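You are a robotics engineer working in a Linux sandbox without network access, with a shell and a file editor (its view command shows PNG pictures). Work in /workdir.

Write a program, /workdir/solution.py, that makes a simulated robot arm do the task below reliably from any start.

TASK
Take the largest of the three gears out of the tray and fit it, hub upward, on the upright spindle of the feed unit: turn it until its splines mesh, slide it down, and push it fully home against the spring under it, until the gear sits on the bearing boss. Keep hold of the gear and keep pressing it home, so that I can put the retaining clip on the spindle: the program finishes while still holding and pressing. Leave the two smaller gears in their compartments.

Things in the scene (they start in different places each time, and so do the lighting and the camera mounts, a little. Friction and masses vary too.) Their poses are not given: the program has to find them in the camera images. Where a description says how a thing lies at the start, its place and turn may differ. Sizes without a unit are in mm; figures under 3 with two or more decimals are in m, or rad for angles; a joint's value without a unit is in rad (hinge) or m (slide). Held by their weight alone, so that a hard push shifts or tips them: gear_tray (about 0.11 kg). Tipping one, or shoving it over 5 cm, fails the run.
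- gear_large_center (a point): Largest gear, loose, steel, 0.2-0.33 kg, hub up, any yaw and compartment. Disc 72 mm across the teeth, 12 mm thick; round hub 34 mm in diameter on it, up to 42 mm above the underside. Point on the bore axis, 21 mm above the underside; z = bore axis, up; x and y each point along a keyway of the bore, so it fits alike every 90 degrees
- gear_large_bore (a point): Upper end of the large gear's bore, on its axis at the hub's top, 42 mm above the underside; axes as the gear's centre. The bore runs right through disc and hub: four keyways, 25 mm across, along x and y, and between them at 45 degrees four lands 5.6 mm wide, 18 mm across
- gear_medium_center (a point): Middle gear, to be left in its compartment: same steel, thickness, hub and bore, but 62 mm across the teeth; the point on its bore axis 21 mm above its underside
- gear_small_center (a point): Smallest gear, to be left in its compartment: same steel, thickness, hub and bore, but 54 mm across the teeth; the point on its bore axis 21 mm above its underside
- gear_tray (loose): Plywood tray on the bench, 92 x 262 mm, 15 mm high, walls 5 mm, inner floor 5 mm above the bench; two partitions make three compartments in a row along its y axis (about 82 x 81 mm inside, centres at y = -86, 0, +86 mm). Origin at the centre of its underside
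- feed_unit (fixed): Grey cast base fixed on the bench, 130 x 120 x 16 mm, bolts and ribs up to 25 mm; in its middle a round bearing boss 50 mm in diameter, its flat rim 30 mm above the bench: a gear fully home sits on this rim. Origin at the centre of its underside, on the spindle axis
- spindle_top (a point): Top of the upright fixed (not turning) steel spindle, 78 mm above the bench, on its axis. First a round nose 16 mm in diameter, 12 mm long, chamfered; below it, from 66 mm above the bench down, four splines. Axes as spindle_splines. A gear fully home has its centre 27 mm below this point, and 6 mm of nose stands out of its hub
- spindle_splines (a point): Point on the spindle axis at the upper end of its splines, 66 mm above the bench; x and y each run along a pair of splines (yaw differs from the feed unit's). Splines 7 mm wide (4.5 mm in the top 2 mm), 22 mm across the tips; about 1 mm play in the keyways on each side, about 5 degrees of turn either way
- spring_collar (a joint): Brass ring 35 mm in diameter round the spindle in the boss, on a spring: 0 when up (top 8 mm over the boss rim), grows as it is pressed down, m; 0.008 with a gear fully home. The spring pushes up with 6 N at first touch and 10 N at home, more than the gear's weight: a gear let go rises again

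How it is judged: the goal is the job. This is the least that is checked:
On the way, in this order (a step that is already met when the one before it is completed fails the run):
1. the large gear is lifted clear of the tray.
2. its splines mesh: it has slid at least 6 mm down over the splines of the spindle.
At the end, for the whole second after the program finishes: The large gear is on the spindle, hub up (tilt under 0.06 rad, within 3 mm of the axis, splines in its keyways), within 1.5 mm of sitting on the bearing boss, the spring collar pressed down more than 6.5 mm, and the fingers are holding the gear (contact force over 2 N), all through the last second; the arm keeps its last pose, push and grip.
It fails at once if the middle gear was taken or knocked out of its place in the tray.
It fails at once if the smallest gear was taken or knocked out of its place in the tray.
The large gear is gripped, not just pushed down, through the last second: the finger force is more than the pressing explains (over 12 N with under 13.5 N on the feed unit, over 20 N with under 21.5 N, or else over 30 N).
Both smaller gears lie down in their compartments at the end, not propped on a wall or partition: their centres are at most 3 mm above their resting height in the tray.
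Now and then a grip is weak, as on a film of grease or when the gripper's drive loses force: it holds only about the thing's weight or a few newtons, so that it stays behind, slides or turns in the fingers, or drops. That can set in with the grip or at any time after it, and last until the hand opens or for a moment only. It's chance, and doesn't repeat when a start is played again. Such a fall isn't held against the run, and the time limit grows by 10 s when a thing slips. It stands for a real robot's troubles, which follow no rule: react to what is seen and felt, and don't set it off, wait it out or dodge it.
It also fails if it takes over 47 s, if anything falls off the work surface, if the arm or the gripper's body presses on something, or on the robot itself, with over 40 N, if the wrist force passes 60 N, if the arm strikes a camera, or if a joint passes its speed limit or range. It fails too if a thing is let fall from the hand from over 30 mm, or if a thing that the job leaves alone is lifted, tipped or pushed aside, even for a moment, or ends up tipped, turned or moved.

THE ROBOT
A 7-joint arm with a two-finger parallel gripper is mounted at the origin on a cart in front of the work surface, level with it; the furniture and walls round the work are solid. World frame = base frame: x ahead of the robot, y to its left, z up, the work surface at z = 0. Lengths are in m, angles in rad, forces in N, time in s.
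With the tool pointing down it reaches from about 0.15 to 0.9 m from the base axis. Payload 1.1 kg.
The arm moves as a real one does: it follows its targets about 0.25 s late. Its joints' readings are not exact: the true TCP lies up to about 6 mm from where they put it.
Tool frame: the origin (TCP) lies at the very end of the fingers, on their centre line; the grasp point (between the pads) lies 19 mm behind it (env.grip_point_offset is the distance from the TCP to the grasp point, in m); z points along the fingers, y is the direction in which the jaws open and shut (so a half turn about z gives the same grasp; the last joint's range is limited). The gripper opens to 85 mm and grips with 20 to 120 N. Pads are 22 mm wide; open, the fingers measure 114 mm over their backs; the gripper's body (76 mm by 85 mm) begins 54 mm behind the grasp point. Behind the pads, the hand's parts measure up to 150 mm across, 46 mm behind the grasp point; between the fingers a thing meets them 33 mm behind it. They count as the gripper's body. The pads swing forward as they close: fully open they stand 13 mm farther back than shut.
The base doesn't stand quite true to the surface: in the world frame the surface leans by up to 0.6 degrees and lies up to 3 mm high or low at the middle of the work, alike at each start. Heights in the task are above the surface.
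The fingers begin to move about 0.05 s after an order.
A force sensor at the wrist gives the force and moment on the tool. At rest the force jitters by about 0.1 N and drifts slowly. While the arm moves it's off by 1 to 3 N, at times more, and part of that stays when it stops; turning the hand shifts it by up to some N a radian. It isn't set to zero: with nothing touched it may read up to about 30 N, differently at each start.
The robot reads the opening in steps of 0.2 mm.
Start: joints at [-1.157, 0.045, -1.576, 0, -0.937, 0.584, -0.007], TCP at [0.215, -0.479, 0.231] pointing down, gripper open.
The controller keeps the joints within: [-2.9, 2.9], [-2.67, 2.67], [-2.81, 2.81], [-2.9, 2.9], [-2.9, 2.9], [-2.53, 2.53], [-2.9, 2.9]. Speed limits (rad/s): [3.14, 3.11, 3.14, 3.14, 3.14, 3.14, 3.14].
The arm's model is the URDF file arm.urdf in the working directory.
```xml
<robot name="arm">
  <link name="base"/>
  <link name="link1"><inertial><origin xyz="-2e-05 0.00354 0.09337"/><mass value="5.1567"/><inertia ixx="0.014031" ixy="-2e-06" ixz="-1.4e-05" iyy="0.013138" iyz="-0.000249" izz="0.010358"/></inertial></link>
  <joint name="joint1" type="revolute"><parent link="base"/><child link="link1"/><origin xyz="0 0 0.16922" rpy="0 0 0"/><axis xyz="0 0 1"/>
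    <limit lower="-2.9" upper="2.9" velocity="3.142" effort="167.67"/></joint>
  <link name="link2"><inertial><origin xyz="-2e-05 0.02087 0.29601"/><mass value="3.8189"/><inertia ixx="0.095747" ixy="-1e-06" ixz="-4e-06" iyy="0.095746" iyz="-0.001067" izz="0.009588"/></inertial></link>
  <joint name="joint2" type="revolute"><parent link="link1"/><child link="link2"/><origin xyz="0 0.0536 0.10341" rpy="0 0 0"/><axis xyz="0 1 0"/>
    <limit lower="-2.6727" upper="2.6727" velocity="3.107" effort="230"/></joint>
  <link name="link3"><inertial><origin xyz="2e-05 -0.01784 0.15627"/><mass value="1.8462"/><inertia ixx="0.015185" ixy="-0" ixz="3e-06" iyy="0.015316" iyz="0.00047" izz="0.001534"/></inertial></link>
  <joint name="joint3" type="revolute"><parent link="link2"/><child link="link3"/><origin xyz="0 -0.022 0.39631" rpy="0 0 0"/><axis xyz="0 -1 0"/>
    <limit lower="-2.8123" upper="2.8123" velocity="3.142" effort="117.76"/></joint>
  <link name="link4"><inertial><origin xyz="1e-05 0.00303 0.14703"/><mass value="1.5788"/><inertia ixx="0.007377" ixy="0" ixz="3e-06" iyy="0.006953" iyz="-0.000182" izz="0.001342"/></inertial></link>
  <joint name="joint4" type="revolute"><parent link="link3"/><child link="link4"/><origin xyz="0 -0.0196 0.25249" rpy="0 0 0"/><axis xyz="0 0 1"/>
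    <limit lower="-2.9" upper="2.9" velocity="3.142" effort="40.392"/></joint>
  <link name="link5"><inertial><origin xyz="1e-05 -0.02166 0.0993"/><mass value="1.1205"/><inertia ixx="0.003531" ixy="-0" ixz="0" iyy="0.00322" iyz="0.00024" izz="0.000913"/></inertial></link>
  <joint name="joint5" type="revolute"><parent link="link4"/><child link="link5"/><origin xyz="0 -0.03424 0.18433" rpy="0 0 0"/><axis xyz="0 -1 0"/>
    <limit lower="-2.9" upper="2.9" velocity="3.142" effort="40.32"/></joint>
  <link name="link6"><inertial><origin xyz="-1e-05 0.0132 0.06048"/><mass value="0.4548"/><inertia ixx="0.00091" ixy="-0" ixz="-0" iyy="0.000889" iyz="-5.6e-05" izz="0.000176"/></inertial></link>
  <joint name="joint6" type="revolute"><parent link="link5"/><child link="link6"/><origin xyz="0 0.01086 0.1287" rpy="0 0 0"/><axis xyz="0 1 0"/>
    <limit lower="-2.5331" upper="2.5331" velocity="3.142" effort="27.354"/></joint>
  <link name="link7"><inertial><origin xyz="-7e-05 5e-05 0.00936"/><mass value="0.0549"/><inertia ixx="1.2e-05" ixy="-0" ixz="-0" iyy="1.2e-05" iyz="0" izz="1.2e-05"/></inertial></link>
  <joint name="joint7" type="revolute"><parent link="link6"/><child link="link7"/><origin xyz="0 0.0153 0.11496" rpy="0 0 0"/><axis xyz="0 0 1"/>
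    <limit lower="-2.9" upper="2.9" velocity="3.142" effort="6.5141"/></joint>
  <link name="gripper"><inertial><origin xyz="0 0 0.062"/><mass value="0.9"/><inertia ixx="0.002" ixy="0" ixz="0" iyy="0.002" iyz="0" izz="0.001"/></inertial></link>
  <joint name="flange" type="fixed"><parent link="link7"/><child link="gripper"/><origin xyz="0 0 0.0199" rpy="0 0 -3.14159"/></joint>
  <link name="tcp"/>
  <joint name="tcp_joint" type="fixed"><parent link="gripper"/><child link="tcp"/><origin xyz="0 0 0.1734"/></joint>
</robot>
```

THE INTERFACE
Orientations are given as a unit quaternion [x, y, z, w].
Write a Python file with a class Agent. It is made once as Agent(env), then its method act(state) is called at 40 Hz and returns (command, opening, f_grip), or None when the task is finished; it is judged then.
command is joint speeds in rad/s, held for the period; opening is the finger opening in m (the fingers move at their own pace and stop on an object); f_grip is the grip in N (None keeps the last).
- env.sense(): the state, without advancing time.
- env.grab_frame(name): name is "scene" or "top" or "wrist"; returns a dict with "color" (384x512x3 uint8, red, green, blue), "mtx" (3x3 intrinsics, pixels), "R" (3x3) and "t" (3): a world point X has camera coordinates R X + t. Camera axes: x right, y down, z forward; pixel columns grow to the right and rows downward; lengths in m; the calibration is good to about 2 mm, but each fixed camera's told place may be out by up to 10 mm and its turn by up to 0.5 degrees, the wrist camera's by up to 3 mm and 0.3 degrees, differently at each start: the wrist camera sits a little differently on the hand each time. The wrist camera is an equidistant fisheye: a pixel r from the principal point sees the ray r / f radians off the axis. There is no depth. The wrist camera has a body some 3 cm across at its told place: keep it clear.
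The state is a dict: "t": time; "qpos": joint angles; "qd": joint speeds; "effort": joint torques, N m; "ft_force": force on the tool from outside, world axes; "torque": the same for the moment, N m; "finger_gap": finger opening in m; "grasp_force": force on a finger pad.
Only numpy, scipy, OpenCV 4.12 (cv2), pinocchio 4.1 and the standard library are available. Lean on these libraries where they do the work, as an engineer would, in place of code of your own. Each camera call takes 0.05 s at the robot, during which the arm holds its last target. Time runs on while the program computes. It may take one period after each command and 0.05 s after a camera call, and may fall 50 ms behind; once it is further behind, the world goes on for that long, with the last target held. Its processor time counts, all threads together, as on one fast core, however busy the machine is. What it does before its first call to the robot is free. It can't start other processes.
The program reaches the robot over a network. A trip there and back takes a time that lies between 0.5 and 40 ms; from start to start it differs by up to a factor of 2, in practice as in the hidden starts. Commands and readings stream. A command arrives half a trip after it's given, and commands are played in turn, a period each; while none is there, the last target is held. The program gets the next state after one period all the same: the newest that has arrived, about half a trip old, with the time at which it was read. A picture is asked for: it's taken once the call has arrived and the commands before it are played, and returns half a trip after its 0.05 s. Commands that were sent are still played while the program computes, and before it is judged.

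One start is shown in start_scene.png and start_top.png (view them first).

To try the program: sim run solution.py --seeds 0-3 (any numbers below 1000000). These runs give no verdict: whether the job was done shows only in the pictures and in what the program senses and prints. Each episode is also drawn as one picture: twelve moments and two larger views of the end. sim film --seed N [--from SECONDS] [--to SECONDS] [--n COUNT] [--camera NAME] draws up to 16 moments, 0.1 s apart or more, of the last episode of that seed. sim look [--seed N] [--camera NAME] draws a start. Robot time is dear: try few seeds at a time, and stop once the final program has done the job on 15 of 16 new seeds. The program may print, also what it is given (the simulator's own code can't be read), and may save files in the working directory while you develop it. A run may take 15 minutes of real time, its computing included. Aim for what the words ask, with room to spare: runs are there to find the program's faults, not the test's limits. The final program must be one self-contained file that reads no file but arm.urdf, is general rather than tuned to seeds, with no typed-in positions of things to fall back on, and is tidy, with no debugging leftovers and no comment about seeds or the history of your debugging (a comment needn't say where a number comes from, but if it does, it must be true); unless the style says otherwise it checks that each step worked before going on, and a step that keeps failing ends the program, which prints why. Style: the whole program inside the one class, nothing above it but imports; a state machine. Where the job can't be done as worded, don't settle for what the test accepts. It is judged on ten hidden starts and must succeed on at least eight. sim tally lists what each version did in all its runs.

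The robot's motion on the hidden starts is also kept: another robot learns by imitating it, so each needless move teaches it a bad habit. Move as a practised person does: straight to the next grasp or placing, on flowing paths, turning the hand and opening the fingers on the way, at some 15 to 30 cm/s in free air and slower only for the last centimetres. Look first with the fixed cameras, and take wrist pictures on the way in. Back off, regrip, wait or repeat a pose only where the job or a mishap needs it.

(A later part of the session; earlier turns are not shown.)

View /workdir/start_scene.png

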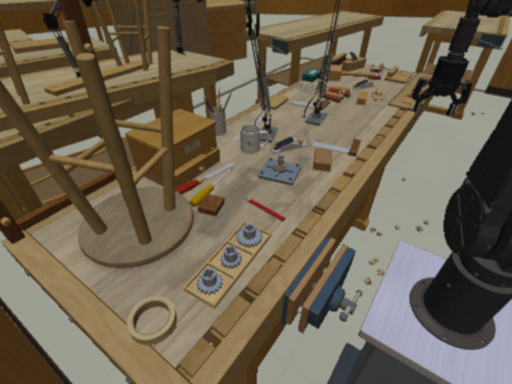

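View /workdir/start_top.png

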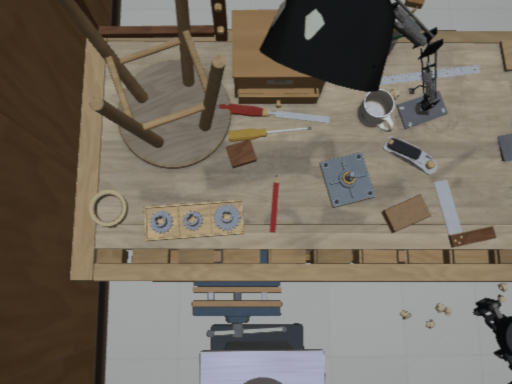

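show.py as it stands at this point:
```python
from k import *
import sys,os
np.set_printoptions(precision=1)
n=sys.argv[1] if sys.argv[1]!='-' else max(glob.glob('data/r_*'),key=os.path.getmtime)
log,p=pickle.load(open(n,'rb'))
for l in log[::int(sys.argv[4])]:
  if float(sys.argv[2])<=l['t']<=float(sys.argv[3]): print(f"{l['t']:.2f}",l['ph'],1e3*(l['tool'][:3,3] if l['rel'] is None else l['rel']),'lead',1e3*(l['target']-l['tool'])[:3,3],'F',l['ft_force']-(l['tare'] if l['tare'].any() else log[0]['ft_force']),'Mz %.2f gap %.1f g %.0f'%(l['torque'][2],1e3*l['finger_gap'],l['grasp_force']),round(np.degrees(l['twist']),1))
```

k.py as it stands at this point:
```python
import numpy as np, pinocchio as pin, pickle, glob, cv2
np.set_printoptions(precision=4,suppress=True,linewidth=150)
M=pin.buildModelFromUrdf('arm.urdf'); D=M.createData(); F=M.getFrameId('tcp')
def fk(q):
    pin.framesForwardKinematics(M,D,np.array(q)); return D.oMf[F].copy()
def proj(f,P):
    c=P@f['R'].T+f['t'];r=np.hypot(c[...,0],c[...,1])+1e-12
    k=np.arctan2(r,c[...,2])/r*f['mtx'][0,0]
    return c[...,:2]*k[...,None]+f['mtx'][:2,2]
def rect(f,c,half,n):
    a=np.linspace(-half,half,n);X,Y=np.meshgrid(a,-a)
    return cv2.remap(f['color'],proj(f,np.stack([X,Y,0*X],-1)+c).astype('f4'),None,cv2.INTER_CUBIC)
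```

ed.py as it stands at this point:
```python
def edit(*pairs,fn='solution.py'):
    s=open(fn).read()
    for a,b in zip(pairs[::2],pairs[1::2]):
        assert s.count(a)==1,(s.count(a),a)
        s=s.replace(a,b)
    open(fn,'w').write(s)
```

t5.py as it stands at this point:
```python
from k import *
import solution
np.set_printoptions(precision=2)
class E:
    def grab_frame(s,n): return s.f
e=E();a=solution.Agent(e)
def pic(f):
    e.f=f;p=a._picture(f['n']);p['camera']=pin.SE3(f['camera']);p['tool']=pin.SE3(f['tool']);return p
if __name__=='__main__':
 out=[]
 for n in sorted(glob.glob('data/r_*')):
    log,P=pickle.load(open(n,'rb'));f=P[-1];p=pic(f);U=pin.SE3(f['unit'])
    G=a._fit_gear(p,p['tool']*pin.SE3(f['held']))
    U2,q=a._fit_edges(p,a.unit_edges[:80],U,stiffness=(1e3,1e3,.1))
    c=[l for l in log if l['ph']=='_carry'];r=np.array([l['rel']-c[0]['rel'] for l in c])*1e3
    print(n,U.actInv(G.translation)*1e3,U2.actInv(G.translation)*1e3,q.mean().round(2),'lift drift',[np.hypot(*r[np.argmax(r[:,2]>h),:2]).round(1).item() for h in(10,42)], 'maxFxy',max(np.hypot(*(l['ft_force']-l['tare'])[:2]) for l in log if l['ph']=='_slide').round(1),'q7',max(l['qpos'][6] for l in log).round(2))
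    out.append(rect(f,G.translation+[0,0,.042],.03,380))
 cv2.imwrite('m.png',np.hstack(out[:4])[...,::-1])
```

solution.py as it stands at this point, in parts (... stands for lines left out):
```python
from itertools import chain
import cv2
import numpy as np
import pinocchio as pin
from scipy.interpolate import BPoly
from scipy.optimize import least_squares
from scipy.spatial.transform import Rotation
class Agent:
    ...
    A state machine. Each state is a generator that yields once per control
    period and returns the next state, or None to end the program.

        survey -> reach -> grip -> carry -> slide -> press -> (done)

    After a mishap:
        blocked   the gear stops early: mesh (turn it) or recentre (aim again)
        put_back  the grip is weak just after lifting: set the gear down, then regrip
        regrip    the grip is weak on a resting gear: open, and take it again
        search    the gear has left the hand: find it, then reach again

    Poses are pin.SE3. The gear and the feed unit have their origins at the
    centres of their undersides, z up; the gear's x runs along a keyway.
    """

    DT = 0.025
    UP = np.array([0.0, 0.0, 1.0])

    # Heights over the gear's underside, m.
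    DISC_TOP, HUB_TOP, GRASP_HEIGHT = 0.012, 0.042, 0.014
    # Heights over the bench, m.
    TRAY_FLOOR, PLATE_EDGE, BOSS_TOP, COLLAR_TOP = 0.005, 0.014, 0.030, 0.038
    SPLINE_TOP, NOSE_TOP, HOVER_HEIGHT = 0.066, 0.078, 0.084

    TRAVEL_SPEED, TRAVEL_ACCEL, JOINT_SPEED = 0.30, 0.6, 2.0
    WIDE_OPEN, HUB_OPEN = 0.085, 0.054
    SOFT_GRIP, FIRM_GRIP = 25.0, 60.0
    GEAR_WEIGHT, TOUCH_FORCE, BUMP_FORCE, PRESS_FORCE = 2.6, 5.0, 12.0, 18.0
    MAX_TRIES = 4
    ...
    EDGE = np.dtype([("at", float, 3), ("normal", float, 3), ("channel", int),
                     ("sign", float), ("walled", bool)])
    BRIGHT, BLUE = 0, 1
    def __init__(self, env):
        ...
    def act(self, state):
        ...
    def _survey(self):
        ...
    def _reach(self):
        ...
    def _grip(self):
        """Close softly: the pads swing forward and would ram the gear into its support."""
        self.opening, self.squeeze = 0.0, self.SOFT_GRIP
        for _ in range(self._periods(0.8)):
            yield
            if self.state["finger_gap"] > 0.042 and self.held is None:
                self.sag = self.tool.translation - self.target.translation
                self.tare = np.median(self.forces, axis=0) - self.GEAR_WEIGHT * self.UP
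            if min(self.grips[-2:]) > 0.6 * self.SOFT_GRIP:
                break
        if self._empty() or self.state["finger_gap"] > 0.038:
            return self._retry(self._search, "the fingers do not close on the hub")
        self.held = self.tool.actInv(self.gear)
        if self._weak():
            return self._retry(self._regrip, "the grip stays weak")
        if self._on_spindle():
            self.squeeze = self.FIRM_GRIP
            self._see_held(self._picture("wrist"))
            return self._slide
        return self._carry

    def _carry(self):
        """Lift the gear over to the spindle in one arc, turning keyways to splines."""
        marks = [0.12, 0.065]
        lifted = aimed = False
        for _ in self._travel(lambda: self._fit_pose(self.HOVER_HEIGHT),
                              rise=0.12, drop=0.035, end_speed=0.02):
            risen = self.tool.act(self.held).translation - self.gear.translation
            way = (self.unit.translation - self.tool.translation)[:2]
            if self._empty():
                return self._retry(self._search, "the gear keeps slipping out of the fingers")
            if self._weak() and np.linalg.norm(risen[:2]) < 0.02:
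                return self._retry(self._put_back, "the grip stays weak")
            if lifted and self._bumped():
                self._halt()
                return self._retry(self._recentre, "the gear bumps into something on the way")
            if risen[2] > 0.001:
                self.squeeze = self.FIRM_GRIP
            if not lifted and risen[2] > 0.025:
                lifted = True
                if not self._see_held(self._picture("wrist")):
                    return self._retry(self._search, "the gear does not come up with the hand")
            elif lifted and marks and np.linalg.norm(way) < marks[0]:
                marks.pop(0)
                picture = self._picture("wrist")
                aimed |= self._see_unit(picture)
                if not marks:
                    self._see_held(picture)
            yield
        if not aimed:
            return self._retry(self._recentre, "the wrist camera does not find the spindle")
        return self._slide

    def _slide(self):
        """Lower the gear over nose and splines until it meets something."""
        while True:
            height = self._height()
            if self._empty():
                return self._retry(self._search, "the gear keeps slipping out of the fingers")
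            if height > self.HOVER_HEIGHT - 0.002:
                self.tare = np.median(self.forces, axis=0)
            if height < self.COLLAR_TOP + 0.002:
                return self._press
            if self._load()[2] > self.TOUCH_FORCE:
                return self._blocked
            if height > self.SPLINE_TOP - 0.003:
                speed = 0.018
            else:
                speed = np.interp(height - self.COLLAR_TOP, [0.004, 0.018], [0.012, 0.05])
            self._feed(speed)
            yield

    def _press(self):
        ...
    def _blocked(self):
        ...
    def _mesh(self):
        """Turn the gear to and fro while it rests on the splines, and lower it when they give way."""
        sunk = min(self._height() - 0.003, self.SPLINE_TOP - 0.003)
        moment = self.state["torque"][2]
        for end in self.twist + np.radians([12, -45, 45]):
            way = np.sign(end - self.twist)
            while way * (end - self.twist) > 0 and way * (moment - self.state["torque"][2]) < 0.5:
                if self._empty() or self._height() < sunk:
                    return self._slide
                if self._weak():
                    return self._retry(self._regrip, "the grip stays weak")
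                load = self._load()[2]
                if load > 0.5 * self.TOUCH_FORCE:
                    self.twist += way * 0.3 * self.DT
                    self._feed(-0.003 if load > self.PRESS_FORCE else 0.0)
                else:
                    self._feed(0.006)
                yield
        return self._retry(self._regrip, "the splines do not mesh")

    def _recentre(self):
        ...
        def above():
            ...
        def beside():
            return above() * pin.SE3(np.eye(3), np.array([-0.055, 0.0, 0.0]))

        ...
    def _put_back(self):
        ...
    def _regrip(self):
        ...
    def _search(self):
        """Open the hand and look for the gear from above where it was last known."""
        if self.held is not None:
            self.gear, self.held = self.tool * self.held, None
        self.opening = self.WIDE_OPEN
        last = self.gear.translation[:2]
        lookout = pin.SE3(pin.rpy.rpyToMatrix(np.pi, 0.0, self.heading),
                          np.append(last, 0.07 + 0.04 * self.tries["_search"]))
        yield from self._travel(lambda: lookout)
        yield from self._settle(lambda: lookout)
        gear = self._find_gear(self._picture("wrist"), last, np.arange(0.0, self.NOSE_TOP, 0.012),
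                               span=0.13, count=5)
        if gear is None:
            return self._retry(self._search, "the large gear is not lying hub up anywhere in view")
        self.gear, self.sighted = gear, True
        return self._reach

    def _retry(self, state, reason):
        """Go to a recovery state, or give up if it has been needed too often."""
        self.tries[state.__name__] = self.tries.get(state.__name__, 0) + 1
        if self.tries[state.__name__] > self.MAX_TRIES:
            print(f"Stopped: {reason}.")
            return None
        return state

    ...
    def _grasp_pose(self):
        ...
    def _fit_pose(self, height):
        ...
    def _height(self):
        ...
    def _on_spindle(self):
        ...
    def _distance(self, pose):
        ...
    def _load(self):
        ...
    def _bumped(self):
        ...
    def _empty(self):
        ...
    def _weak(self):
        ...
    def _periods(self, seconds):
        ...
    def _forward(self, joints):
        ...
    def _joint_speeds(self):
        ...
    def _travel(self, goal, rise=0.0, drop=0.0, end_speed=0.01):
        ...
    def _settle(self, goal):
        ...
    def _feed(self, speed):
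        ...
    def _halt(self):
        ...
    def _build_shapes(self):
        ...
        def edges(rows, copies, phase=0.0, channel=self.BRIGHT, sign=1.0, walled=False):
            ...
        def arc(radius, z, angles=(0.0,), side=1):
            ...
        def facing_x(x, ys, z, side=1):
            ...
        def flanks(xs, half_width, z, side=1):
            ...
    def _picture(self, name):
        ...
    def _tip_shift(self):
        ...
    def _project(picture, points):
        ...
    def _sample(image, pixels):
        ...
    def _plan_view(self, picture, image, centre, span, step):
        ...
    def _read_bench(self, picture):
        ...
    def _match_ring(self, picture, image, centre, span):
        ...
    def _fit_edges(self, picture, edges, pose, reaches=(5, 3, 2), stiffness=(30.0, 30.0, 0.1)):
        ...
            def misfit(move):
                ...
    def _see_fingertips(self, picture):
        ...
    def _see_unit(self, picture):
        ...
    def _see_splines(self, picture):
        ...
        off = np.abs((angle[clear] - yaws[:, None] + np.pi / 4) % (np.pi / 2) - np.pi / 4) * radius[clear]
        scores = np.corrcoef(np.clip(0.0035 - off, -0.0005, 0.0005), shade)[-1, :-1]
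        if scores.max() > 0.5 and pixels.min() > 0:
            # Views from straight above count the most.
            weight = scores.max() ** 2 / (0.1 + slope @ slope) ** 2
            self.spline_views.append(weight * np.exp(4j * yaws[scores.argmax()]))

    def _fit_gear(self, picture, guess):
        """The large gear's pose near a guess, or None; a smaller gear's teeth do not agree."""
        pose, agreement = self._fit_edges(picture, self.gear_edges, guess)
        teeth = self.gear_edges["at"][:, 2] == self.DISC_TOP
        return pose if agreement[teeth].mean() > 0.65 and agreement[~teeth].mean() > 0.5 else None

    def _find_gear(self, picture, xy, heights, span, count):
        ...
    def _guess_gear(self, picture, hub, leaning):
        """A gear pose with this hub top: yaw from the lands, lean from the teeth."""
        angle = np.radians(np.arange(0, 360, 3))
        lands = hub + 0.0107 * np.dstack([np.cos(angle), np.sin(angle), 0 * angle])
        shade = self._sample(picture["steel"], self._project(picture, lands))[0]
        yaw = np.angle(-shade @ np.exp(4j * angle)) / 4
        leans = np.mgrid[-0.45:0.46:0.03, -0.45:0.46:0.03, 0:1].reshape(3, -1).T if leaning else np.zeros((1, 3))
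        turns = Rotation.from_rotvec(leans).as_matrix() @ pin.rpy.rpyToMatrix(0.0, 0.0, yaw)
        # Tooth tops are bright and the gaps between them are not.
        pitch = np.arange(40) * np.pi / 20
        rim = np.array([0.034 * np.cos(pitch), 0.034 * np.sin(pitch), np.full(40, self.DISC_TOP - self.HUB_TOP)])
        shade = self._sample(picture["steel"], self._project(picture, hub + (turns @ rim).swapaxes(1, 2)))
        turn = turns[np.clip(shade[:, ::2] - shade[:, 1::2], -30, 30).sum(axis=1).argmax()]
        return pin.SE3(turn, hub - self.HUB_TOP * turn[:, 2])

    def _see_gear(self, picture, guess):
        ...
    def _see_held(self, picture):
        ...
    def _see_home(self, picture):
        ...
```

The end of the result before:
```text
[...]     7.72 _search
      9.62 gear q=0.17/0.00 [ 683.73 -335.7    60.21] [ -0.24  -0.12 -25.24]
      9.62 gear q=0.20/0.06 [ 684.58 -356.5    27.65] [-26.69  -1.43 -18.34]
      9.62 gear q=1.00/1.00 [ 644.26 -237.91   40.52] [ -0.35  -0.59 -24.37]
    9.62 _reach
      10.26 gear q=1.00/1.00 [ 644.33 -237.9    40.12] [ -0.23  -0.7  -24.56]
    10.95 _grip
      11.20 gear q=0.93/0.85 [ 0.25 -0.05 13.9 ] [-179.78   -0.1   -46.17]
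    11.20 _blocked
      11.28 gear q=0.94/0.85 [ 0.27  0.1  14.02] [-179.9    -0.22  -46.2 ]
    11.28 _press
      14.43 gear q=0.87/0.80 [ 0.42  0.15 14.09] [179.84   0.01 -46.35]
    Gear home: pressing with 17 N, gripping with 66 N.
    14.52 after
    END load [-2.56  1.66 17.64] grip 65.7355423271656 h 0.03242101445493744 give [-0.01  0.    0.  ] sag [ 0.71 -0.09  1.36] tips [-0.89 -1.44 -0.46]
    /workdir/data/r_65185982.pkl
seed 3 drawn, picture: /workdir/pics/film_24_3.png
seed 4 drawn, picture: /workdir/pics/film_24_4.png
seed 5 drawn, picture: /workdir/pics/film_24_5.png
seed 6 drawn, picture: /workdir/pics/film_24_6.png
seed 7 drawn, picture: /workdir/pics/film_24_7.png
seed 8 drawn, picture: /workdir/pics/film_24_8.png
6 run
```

```bash
cd /workdir; python3 show.py data/r_64484789.pkl 8.5 19.3 10; python3 -c "
from k import *
I=[]
for n in ('61367147','63326294'):
  log,P=pickle.load(open(f'data/r_{n}.pkl','rb'))
  I+=[f['color'][...,::-1] for f in P if f['ph']=='_search'][:2]
cv2.imwrite('m.png',np.vstack([np.hstack(I[:2]),np.hstack(I[2:])]))
log,P=pickle.load(open('data/r_63326294.pkl','rb'));print([round(l['grasp_force']) for l in log if 11<l['t']<12.5])"
```

View /workdir/m.png

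```text
8.80 _mesh [ 0.4 -1.  66.5] lead [-1.3  0.3 -1. ] F [-1.9  0.  12.2] Mz 0.09 gap 31.7 g 61 1.3
9.05 _mesh [ 0.7 -1.1 66.5] lead [-1.7  0.3 -1.1] F [-1.   1.  12.1] Mz 0.07 gap 31.7 g 61 5.6
9.30 _mesh [ 1.  -1.2 66.5] lead [-2.   0.3 -1. ] F [ 0.   2.1 11.3] Mz 0.05 gap 31.7 g 61 9.9
9.55 _mesh [ 1.1 -1.1 66.3] lead [-2.   0.3 -0.9] F [ 0.7  2.9 11.5] Mz 0.04 gap 31.7 g 61 9.9
9.80 _mesh [ 1.1 -1.1 66.1] lead [-1.9  0.4 -0.6] F [0.3 1.7 9.7] Mz 0.06 gap 31.7 g 61 5.6
10.05 _mesh [ 0.9 -1.2 66.1] lead [-1.7  0.5 -0.6] F [-2.6 -0.2 10.1] Mz 0.12 gap 31.7 g 61 1.3
10.30 _mesh [ 0.9 -1.3 66.1] lead [-1.7  0.6 -0.7] F [-2.4  1.1 15.8] Mz 0.11 gap 31.7 g 62 -3.0
10.55 _mesh [ 0.8 -1.3 66.2] lead [-1.7  0.6 -0.5] F [-2.1  0.4 19.8] Mz 0.12 gap 31.7 g 62 -7.3
10.80 _mesh [ 0.8 -1.4 66.3] lead [-1.6  0.7  0.2] F [-1.8 -0.4 22.9] Mz 0.13 gap 31.7 g 62 -11.6
11.05 _mesh [ 0.8 -1.4 66.3] lead [-1.6  0.7  0.9] F [-2.7  0.5 23.9] Mz 0.14 gap 31.7 g 63 -15.9
11.30 _mesh [ 0.8 -1.5 66.5] lead [-1.6  0.7  1.5] F [-2.4  0.5 20.6] Mz 0.15 gap 31.7 g 62 -20.2
11.55 _mesh [ 0.7 -1.5 66.6] lead [-1.6  0.8  1.9] F [-1.4  0.1 16.7] Mz 0.16 gap 31.7 g 62 -24.5
11.80 _mesh [ 0.6 -1.5 66.7] lead [-1.5  0.8  1.8] F [-0.8 -0.6 13.9] Mz 0.16 gap 31.7 g 62 -28.8
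12.05 _mesh [ 0.5 -1.5 66.7] lead [-1.4  0.8  1.8] F [-0.8 -1.1 11.6] Mz 0.16 gap 31.7 g 61 -33.1
12.30 _mesh [ 0.3 -1.4 66.7] lead [-1.2  0.7  1.9] F [-0.8 -0.9  9.1] Mz 0.16 gap 31.7 g 61 -37.4
12.55 _mesh [ 0.1 -1.3 66.6] lead [-1.   0.6  1.9] F [ 0.3 -0.5  5.6] Mz 0.16 gap 31.7 g 61 -41.7
12.80 _mesh [-1.4 -0.5 67.3] lead [0.5 0.1 0.3] F [-0.4  0.3 -0.1] Mz 0.15 gap 31.7 g 60 -43.4
13.05 _mesh [-0.7 -0.8 68.1] lead [-0.2  0.3 -2. ] F [-0.7  0.8  0.4] Mz 0.16 gap 31.7 g 60 -43.4
13.30 _mesh [-0.8 -0.8 67.9] lead [-0.1  0.3 -3.3] F [-0.5  0.9  0.5] Mz 0.14 gap 31.7 g 60 -43.4
13.55 _mesh [-1.1 -0.6 66.5] lead [ 0.2  0.2 -3.3] F [-0.8  0.8  2. ] Mz 0.16 gap 31.7 g 60 -43.4
13.80 _mesh [-0.4 -1.  65.2] lead [-0.6  0.5 -3.5] F [-2.5  2.1  1.8] Mz 0.13 gap 31.7 g 60 -43.4
14.05 _mesh [ 0.2 -1.  64.7] lead [-1.2  0.5 -3.1] F [-3.5  3.5 11. ] Mz 0.12 gap 31.7 g 61 -42.5
14.30 _mesh [ 0.3 -1.  64.7] lead [-1.5  0.5 -3.1] F [-4.1  3.6 12.5] Mz 0.08 gap 31.7 g 61 -38.2
14.55 _mesh [ 0.4 -0.8 64.7] lead [-1.8  0.5 -3.1] F [-4.5  4.7 16.8] Mz 0.03 gap 31.7 g 62 -33.9
14.80 _mesh [ 0.6 -0.6 64.7] lead [-2.1  0.5 -2.5] F [-5.6  4.8 21.6] Mz -0.09 gap 31.7 g 63 -29.7
15.05 _mesh [ 0.3 -0.8 64.7] lead [-2.3  0.8 -1.7] F [-11.4   4.   29.4] Mz 0.02 gap 31.7 g 64 -25.4
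15.30 _mesh [ 0.1 -0.7 64.8] lead [-2.6  1.  -1. ] F [-7.7  4.6 24.6] Mz -0.04 gap 31.7 g 63 -21.1
15.55 _mesh [-0.1 -0.6 64.9] lead [-2.8  1.  -0.4] F [-4.3  2.9 18.7] Mz -0.06 gap 31.7 g 62 -16.8
15.80 _mesh [-0.1 -0.5 65. ] lead [-2.9  1.  -0.3] F [-2.9  2.7 14.9] Mz -0.06 gap 31.7 g 62 -12.5
16.05 _mesh [-0.1 -0.5 65. ] lead [-3.   1.  -0.4] F [-2.5  1.8 13.2] Mz -0.06 gap 31.7 g 62 -8.2
16.30 _mesh [-0.1 -0.4 65. ] lead [-3.   0.9 -0.4] F [-2.2  1.  13. ] Mz -0.02 gap 31.7 g 62 -3.9
16.55 _mesh [-0.1 -0.4 65. ] lead [-3.   0.9 -0.4] F [-1.6  0.9 13. ] Mz 0.00 gap 31.7 g 62 0.4
16.80 _mesh [-0.1 -0.4 65. ] lead [-3.1  0.9 -0.4] F [-1.4  0.8 12.9] Mz 0.03 gap 31.7 g 62 4.7
17.05 _mesh [-0.  -0.4 65. ] lead [-3.1  0.9 -0.3] F [-0.9  1.  12.8] Mz 0.05 gap 31.7 g 61 9.0
17.30 _mesh [ 0.  -0.4 64.9] lead [-3.1  0.9 -0.3] F [-1.2  0.7 12.2] Mz 0.05 gap 31.7 g 61 13.3
17.55 _mesh [ 0.  -0.4 64.9] lead [-3.1  0.8 -0.3] F [-0.6  0.4 11.6] Mz 0.05 gap 31.7 g 61 17.6
17.80 _mesh [ 0.2 -0.4 64.8] lead [-3.3  0.8 -0.2] F [-0.3  0.1 11.1] Mz 0.05 gap 31.7 g 61 21.9
18.05 _mesh [ 0.1 -0.3 64.5] lead [-3.2  0.8  0.1] F [ 0.2 -0.5  8.9] Mz 0.03 gap 31.7 g 61 26.2
18.30 _mesh [-0.3 -0.  63.3] lead [-2.7  0.5  0.2] F [ 1.8 -2.2 -0.2] Mz 0.06 gap 31.7 g 60 27.5
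18.55 _mesh [-1.   0.4 63.6] lead [-1.9  0.3 -1.6] F [ 4.  -2.7 -0.9] Mz 0.05 gap 31.7 g 60 27.5
18.80 _mesh [-1.   0.4 63.5] lead [-1.7  0.3 -2.9] F [ 4.3 -2.6  1.1] Mz 0.04 gap 31.7 g 60 27.5
19.05 _slide [-1.   0.3 62.9] lead [-1.5  0.3 -6. ] F [ 4.7 -2.6  1.2] Mz 0.04 gap 31.7 g 60 27.5
19.30 _slide [-0.9  0.3 59.7] lead [ -1.4   0.3 -15.3] F [ 4.9 -1.6  1.3] Mz 0.07 gap 31.7 g 60 27.5
[25, 25, 25, 60, 60, 60, 60, 60, 60, 60, 60, 60, 60, 60, 60, 60, 60, 60, 47, 33, 26, 61, 60, 60, 60, 60, 60, 60, 60, 60, 60, 60, 60, 60, 60, 60, 60, 60, 60, 60, 60, 60, 60, 60, 60, 60, 60, 60, 60, 60]
```

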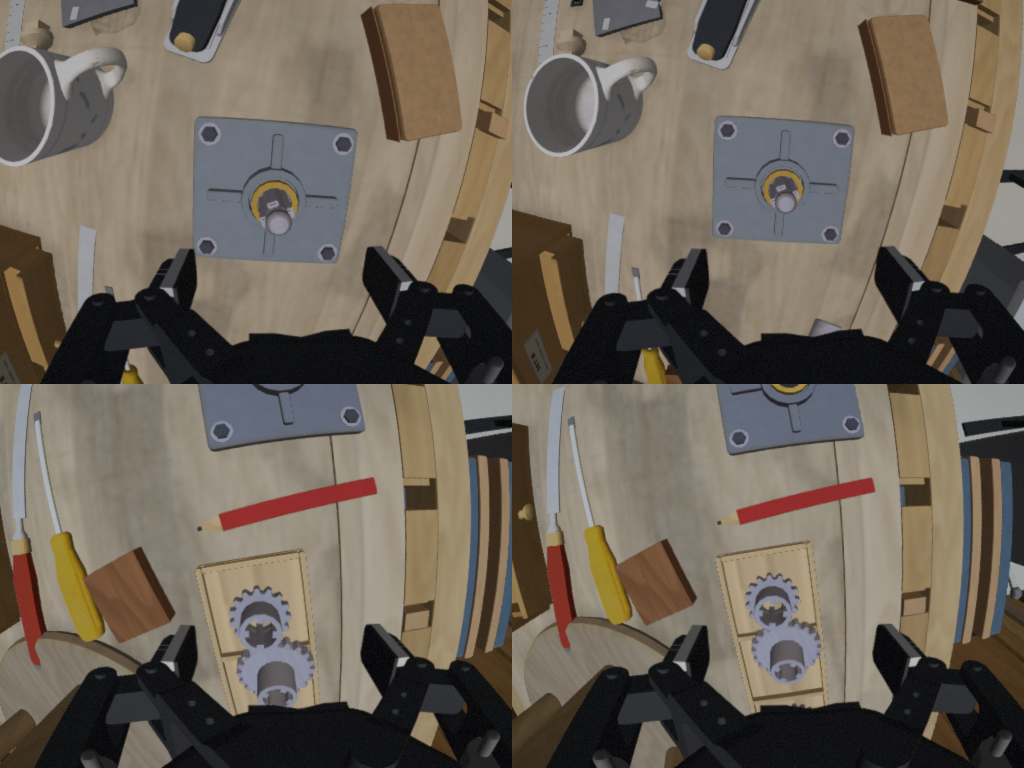

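```bash
cd /workdir; python3 - <<'E'
from ed import edit
edit('''        teeth = self.gear_edges["at"]''','''        # The teeth can lock on a whole pitch out; the lands tell.
        slip = self._keyway_yaw(picture, pose)
        if abs(slip) > 0.12:
            turned = pose * pin.SE3(pin.rpy.rpyToMatrix(0.0, 0.0, slip), np.zeros(3))
            pose, agreement = max((pose, agreement), self._fit_edges(picture, self.gear_edges, turned),
                                  key=lambda fit: fit[1].mean())
        teeth = self.gear_edges["at"]''',
'if abs(slip) > 0.12:','if abs(slip) > 0.12 and agreement.mean() > 0.5:',
'agreement[teeth].mean() > 0.65 and agreement[~teeth].mean() > 0.5','agreement[teeth].mean() > 0.55 and agreement[~teeth].mean() > 0.6',
'''        angle = np.radians(np.arange(0, 360, 3))
        lands = hub + 0.0107 * np.dstack([np.cos(angle), np.sin(angle), 0 * angle])
        shade = self._sample(picture["steel"], self._project(picture, lands))[0]
        yaw = np.angle(-shade @ np.exp(4j * angle)) / 4
''','''        yaw = self._keyway_yaw(picture, pin.SE3(np.eye(3), hub - self.HUB_TOP * self.UP))
''',
'''    def _fit_gear(self''','''    def _keyway_yaw(self, picture, pose):
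        """Yaw of the dark keyways between the bright lands, in the frame of this gear pose."""
        angle = np.radians(np.arange(0, 360, 3))
        ring = np.dstack([0.0107 * np.cos(angle), 0.0107 * np.sin(angle), np.full_like(angle, self.HUB_TOP)])
        shade = self._sample(picture["steel"], self._project(picture, ring @ pose.rotation.T + pose.translation))
        return np.angle(-shade[0] @ np.exp(4j * angle)) / 4

    def _fit_gear(self''',
'''        for end in self.twist + np.radians([12, -45, 45]):''','''        # If the gear has turned in the fingers, making up for that may be enough.
        for _ in range(self._periods(0.4)):
            self._feed(0.0)
            yield
        for end in self.twist + np.radians([20, -45, 45]):''',
'''np.append(last, 0.07 + 0.04 * self.tries["_search"]))
''','''np.append(last, 0.07 + 0.04 * self.tries["_search"])) * self.DRAW_BACK
''',
'above() * pin.SE3(np.eye(3), np.array([-0.055, 0.0, 0.0]))','above() * self.DRAW_BACK',
'''    UP = np.array([0.0, 0.0, 1.0])
''','''    UP = np.array([0.0, 0.0, 1.0])
    # Shifts the hand so that the wrist camera is about over where the fingers were.
    DRAW_BACK = pin.SE3(np.eye(3), np.array([-0.055, 0.0, 0.0]))
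''',
'''            print(f"Stopped: {reason}.")
            return None
''','''            print(f"Stopped: {reason}.")
            return None
        print(f"Recovering: {reason}.")
''')
s=open('solution.py').read()
s=s.replace('the gear keeps slipping out of the fingers','the gear has slipped out of the fingers').replace('the grip stays weak','the grip is weak')
open('solution.py','w').write(s)
E
python3 - <<'E'
from t5 import *
a.sighted=True
for n in sorted(glob.glob('data/r_*')):
    log,P=pickle.load(open(n,'rb'));o=[]
    for f in P:
        if f['held'] is None or f['ph'] not in('_carry','_press'): continue
        p=pic(f);T=a._see_gear(p,p['tool']*pin.SE3(f['held']));o.append(None if T is None else np.degrees(pin.rpy.matrixToRpy(p['tool'].actInv(T).rotation)[2]).round(1))
    print(n,*o)
for n in ['data/drop_a.pkl','data/drop_b.pkl','data/r_63326294.pkl','data/r_61367147.pkl']:
    log,P=pickle.load(open(n,'rb'))
    for f in P:
        if f['ph']=='_search':
            p=pic(f);T=a._find_gear(p,f['tool'][:2,3]+.055*f['tool'][:2,0],np.arange(0,.078,.012),.13,5);print(n,None if T is None else T.translation)
E
sed -n 1,345p solution.py
```

```text
data/r_61367147.pkl -102.3 -102.3 -102.4
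data/r_62583593.pkl -44.8
data/r_63326294.pkl -115.7 -111.8 -103.8 -103.7 -103.8 -103.8
data/r_64484789.pkl -56.4 -42.6 -42.7 -42.6 -42.6
data/r_64645619.pkl -108.9 -108.8 -108.9 -109.2 -109.1
data/r_65185982.pkl -35.8 -35.7 -35.6 -46.3 -46.2
data/r_66237453.pkl -62.2 -62.2 -62.2 -62.3 -62.2
data/drop_a.pkl None
data/drop_a.pkl None
data/drop_a.pkl None
data/drop_a.pkl None
data/drop_a.pkl None
data/drop_b.pkl [ 0.57 -0.15  0.  ]
data/r_63326294.pkl None
data/r_63326294.pkl None
data/r_61367147.pkl None
data/r_61367147.pkl None
data/r_61367147.pkl None
data/r_61367147.pkl None
data/r_61367147.pkl None
from itertools import chain

import cv2
import numpy as np
import pinocchio as pin
from scipy.interpolate import BPoly
from scipy.optimize import least_squares
from scipy.spatial.transform import Rotation


class Agent:
    """Fits the largest gear on the splined spindle and keeps it pressed home.

    A state machine. Each state is a generator that yields once per control
    period and returns the next state, or None to end the program.

        survey -> reach -> grip -> carry -> slide -> press -> (done)

    After a mishap:
        blocked   the gear stops early: mesh (turn it) or recentre (aim again)
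        put_back  the grip is weak just after lifting: set the gear down, then regrip
        regrip    the grip is weak on a resting gear: open, and take it again
        search    the gear has left the hand: find it, then reach again

    Poses are pin.SE3. The gear and the feed unit have their origins at the
    centres of their undersides, z up; the gear's x runs along a keyway.
    """

    DT = 0.025
    UP = np.array([0.0, 0.0, 1.0])
    # Shifts the hand so that the wrist camera is about over where the fingers were.
    DRAW_BACK = pin.SE3(np.eye(3), np.array([-0.055, 0.0, 0.0]))

    # Heights over the gear's underside, m.
    DISC_TOP, HUB_TOP, GRASP_HEIGHT = 0.012, 0.042, 0.014
    # Heights over the bench, m.
    TRAY_FLOOR, PLATE_EDGE, BOSS_TOP, COLLAR_TOP = 0.005, 0.014, 0.030, 0.038
    SPLINE_TOP, NOSE_TOP, HOVER_HEIGHT = 0.066, 0.078, 0.084

    TRAVEL_SPEED, TRAVEL_ACCEL, JOINT_SPEED = 0.30, 0.6, 2.0
    WIDE_OPEN, HUB_OPEN = 0.085, 0.054
    SOFT_GRIP, FIRM_GRIP = 25.0, 60.0
    GEAR_WEIGHT, TOUCH_FORCE, BUMP_FORCE, PRESS_FORCE = 2.6, 5.0, 12.0, 18.0
    MAX_TRIES = 4

    # One point of a visible edge: where it is, its outward normal, the picture
    # channel that shows it, +1 if that channel falls outward, and whether it
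    # only shows while the wall under it faces the camera.
    EDGE = np.dtype([("at", float, 3), ("normal", float, 3), ("channel", int),
                     ("sign", float), ("walled", bool)])
    BRIGHT, BLUE = 0, 1

    def __init__(self, env):
        cv2.setNumThreads(1)
        self.env = env
        self.model = pin.buildModelFromUrdf("arm.urdf")
        self.data = self.model.createData()
        self.tcp = self.model.getFrameId("tcp")
        self._build_shapes()

        self.state = None             # newest readings
        self.tool = None              # measured tool pose
        self.joints = None            # commanded joint angles
        self.target = None            # commanded tool pose
        self.opening, self.squeeze = self.WIDE_OPEN, self.SOFT_GRIP
        self.forces, self.grips = [], []
        self.tare = np.zeros(3)       # wrist force with nothing touched
        self.sag = np.zeros(3)        # measured less commanded place, at rest
        self.give = np.zeros(3)       # sideways shift yielded to the spindle

        self.mount = None             # told pose of the wrist camera on the tool
        self.tip_shifts = []          # fingertips as seen, less as told
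        self.heading = None           # the hand's yaw for picking
        self.gear = None              # pose of the gear where it lies
        self.sighted = False          # whether the wrist camera has confirmed it
        self.held = None              # pose of the gear in the tool frame
        self.unit = None              # pose of the feed unit
        self.spline_views = []        # weighted spline yaws, as exp(4i yaw)
        self.twist = 0.0              # correction to that yaw, found by feel

        self.tries = {}
        self.running = self._survey()

    def act(self, state):
        self.state = state
        self.tool = self._forward(state["qpos"])
        self.forces = self.forces[-11:] + [np.array(state["ft_force"])]
        self.grips = self.grips[-3:] + [state["grasp_force"]]
        if self.joints is None:
            self.joints, self.target = np.array(state["qpos"]), self.tool.copy()
        while True:
            try:
                next(self.running)
                return self._joint_speeds(), self.opening, self.squeeze
            except StopIteration as transition:
                if transition.value is None:
                    return None
                self.running = transition.value()

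    # ------------------------------------------------------------------ states

    def _survey(self):
        """Find the feed unit and the largest gear with the top camera."""
        units, gears = self._read_bench(self._picture("top"))
        if len(units) != 1 or len(gears) != 3:
            yield
            return self._retry(self._survey, "the feed unit and the three gears are not in view")
        self.unit = units[0]
        self.gear = pin.SE3(np.eye(3), gears[-1])
        # The wrist camera will lead the gear to the spindle.
        way = self.unit.translation - np.mean(gears, axis=0)
        self.heading = np.arctan2(way[1], way[0])
        picture = self._picture("wrist")
        self.mount = self.tool.actInv(picture["camera"])
        self._see_fingertips(picture)
        return self._reach

    def _reach(self):
        """Bring the fingers round the hub, looking at spindle and gear on the way."""
        start = self._distance(self._grasp_pose())
        marks = [mark for mark in (0.145, 0.09, 0.05) if mark < start]
        passing = not self.sighted
        if self.held is None:
            self.tare = np.median(self.forces, axis=0)
        for _ in self._travel(self._grasp_pose, drop=min(0.15, start)):
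            left = self._distance(self._grasp_pose())
            if self._bumped():
                self._halt()
                return self._retry(self._search, "the hand bumps into something on the way to the gear")
            if passing and left < np.linalg.norm(self.unit.translation - self.gear.translation):
                passing = False
                picture = self._picture("wrist")
                self._see_fingertips(picture)
                self._see_unit(picture)
            elif marks and left < marks[0]:
                marks.pop(0)
                self.opening = self.HUB_OPEN
                gear = self._see_gear(self._picture("wrist"), self.gear)
                if gear is not None:
                    self.gear, self.sighted = gear, True
                elif not self.sighted and len(marks) < 2:
                    return self._retry(self._search, "the wrist camera does not find the large gear")
            yield
        self.opening = self.HUB_OPEN
        if not (yield from self._settle(self._grasp_pose)):
            return self._retry(self._search, "the hand does not get down to the gear")
        return self._grip

    def _grip(self):
        """Close softly: the pads swing forward and would ram the gear into its support."""
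        self.opening, self.squeeze = 0.0, self.SOFT_GRIP
        for _ in range(self._periods(0.8)):
            yield
            if self.state["finger_gap"] > 0.042 and self.held is None:
                self.sag = self.tool.translation - self.target.translation
                self.tare = np.median(self.forces, axis=0) - self.GEAR_WEIGHT * self.UP
            if min(self.grips[-2:]) > 0.6 * self.SOFT_GRIP:
                break
        if self._empty() or self.state["finger_gap"] > 0.038:
            return self._retry(self._search, "the fingers do not close on the hub")
        self.held = self.tool.actInv(self.gear)
        if self._weak():
            return self._retry(self._regrip, "the grip is weak")
        if self._on_spindle():
            self.squeeze = self.FIRM_GRIP
            self._see_held(self._picture("wrist"))
            return self._slide
        return self._carry

    def _carry(self):
        """Lift the gear over to the spindle in one arc, turning keyways to splines."""
        marks = [0.12, 0.065]
        lifted = aimed = False
        for _ in self._travel(lambda: self._fit_pose(self.HOVER_HEIGHT),
                              rise=0.12, drop=0.035, end_speed=0.02):
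            risen = self.tool.act(self.held).translation - self.gear.translation
            way = (self.unit.translation - self.tool.translation)[:2]
            if self._empty():
                return self._retry(self._search, "the gear has slipped out of the fingers")
            if self._weak() and np.linalg.norm(risen[:2]) < 0.02:
                return self._retry(self._put_back, "the grip is weak")
            if lifted and self._bumped():
                self._halt()
                return self._retry(self._recentre, "the gear bumps into something on the way")
            if risen[2] > 0.001:
                self.squeeze = self.FIRM_GRIP
            if not lifted and risen[2] > 0.025:
                lifted = True
                if not self._see_held(self._picture("wrist")):
                    return self._retry(self._search, "the gear does not come up with the hand")
            elif lifted and marks and np.linalg.norm(way) < marks[0]:
                marks.pop(0)
                picture = self._picture("wrist")
                aimed |= self._see_unit(picture)
                if not marks:
                    self._see_held(picture)
            yield
        if not aimed:
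            return self._retry(self._recentre, "the wrist camera does not find the spindle")
        return self._slide

    def _slide(self):
        """Lower the gear over nose and splines until it meets something."""
        while True:
            height = self._height()
            if self._empty():
                return self._retry(self._search, "the gear has slipped out of the fingers")
            if height > self.HOVER_HEIGHT - 0.002:
                self.tare = np.median(self.forces, axis=0)
            if height < self.COLLAR_TOP + 0.002:
                return self._press
            if self._load()[2] > self.TOUCH_FORCE:
                return self._blocked
            if height > self.SPLINE_TOP - 0.003:
                speed = 0.018
            else:
                speed = np.interp(height - self.COLLAR_TOP, [0.004, 0.018], [0.012, 0.05])
            self._feed(speed)
            yield

    def _press(self):
        """Push against the spring until the boss stops the gear, and check the result."""
        steady = 0
        for _ in range(self._periods(6.0)):
            if self._empty():
                return self._retry(self._search, "the gear has slipped out of the fingers")
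            if self._weak():
                return self._retry(self._regrip, "the grip is weak")
            lack = self.PRESS_FORCE - self._load()[2]
            steady = steady + 1 if abs(lack) < 3.5 else 0
            if steady >= self._periods(0.3):
                break
            self._feed(np.clip(0.0004 * lack, -0.005, 0.005))
            yield
        else:
            return self._retry(self._recentre, "the pressing force does not settle")
        if not self._see_home(self._picture("wrist")):
            return self._retry(self._recentre, "the gear jams short of the boss")
        yield
        if self.grips[-1] < 0.6 * self.FIRM_GRIP:
            return self._retry(self._regrip, "the grip is weak")
        if self._load()[2] < self.PRESS_FORCE - 4.5:
            return self._retry(self._press, "the pressing force does not last")
        print(f"Gear home: pressing with {self._load()[2]:.0f} N, gripping with {self.grips[-1]:.0f} N.")
        return None

    def _blocked(self):
        """Take the load off, and tell from the gear's height what stopped it."""
        self._halt()
        yield
        self._see_held(self._picture("wrist"))
        height = self._height()
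        if height < self.COLLAR_TOP + 0.004:
            return self._press
        if height > self.SPLINE_TOP + 0.005:
            return self._retry(self._recentre, "the bore does not go over the spindle's nose")
        return self._retry(self._mesh, "the splines do not mesh")

    def _mesh(self):
        """Turn the gear to and fro while it rests on the splines, and lower it when they give way."""
        sunk = min(self._height() - 0.003, self.SPLINE_TOP - 0.003)
        moment = self.state["torque"][2]
        # If the gear has turned in the fingers, making up for that may be enough.
        for _ in range(self._periods(0.4)):
            self._feed(0.0)
            yield
        for end in self.twist + np.radians([20, -45, 45]):
            way = np.sign(end - self.twist)
            while way * (end - self.twist) > 0 and way * (moment - self.state["torque"][2]) < 0.5:
                if self._empty() or self._height() < sunk:
                    return self._slide
                if self._weak():
                    return self._retry(self._regrip, "the grip is weak")
                load = self._load()[2]
                if load > 0.5 * self.TOUCH_FORCE:
                    self.twist += way * 0.3 * self.DT
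                    self._feed(-0.003 if load > self.PRESS_FORCE else 0.0)
                else:
                    self._feed(0.006)
                yield
        return self._retry(self._regrip, "the splines do not mesh")

    def _recentre(self):
        """Lift the gear off and draw it back until the camera sees the spindle again."""
        def above():
            return self._fit_pose(self.HOVER_HEIGHT + 0.008)

        def beside():
            return above() * self.DRAW_BACK

        yield from self._travel(above)
        yield from self._travel(beside)
        yield from self._settle(beside)
        self.give, self.twist = np.zeros(3), 0.0
        picture = self._picture("wrist")
        if not self._see_held(picture):
            return self._retry(self._search, "the gear has slipped out of the fingers")
        if not self._see_unit(picture):
            return self._retry(self._recentre, "the wrist camera does not find the spindle")
        yield from self._travel(lambda: self._fit_pose(self.HOVER_HEIGHT), drop=0.015, end_speed=0.02)
        return self._slide

    def _put_back(self):
        """Set a weakly held gear down where it was picked."""
        self._halt()
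        yield
        self._see_held(self._picture("wrist"))
        rest = self.gear * self.held.inverse()
        drop = abs(self.target.translation[2] - rest.translation[2])
        for _ in chain(self._travel(lambda: rest, drop=drop), self._settle(lambda: rest)):
            if self._empty():
                return self._retry(self._search, "the gear has slipped out of the fingers")
            if self._bumped():
                self._halt()
                break
            yield
        return self._regrip

    def _regrip(self):
        """Open the fingers round the resting gear, to take a fresh hold of it."""
        on_spindle = self._on_spindle()
        self.opening, self.heading = self.HUB_OPEN, pin.rpy.matrixToRpy(self.target.rotation)[2]
        yield from range(self._periods(0.35))
        gear = self._see_gear(self._picture("wrist"), self.tool * self.held)
        if gear is None:
            return self._retry(self._search, "the wrist camera does not find the large gear")
        self.gear = gear
        # The spring lifts a released gear into the hand, and gives way again as the fingers close.
        sprung = on_spindle and self.tool.actInv(gear).translation[2] < self.GRASP_HEIGHT + 0.003
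        return self._grip if sprung and self._height() < self.COLLAR_TOP + 0.002 else self._reach

    def _search(self):
        """Open the hand and look for the gear from above where it was last known."""
        if self.held is not None:
            self.gear, self.held = self.tool * self.held, None
        self.opening = self.WIDE_OPEN
        last = self.gear.translation[:2]
        lookout = pin.SE3(pin.rpy.rpyToMatrix(np.pi, 0.0, self.heading),
                          np.append(last, 0.07 + 0.04 * self.tries["_search"])) * self.DRAW_BACK
        yield from self._travel(lambda: lookout)
        yield from self._settle(lambda: lookout)
        gear = self._find_gear(self._picture("wrist"), last, np.arange(0.0, self.NOSE_TOP, 0.012),
                               span=0.13, count=5)
        if gear is None:
            return self._retry(self._search, "the large gear is not lying hub up anywhere in view")
```

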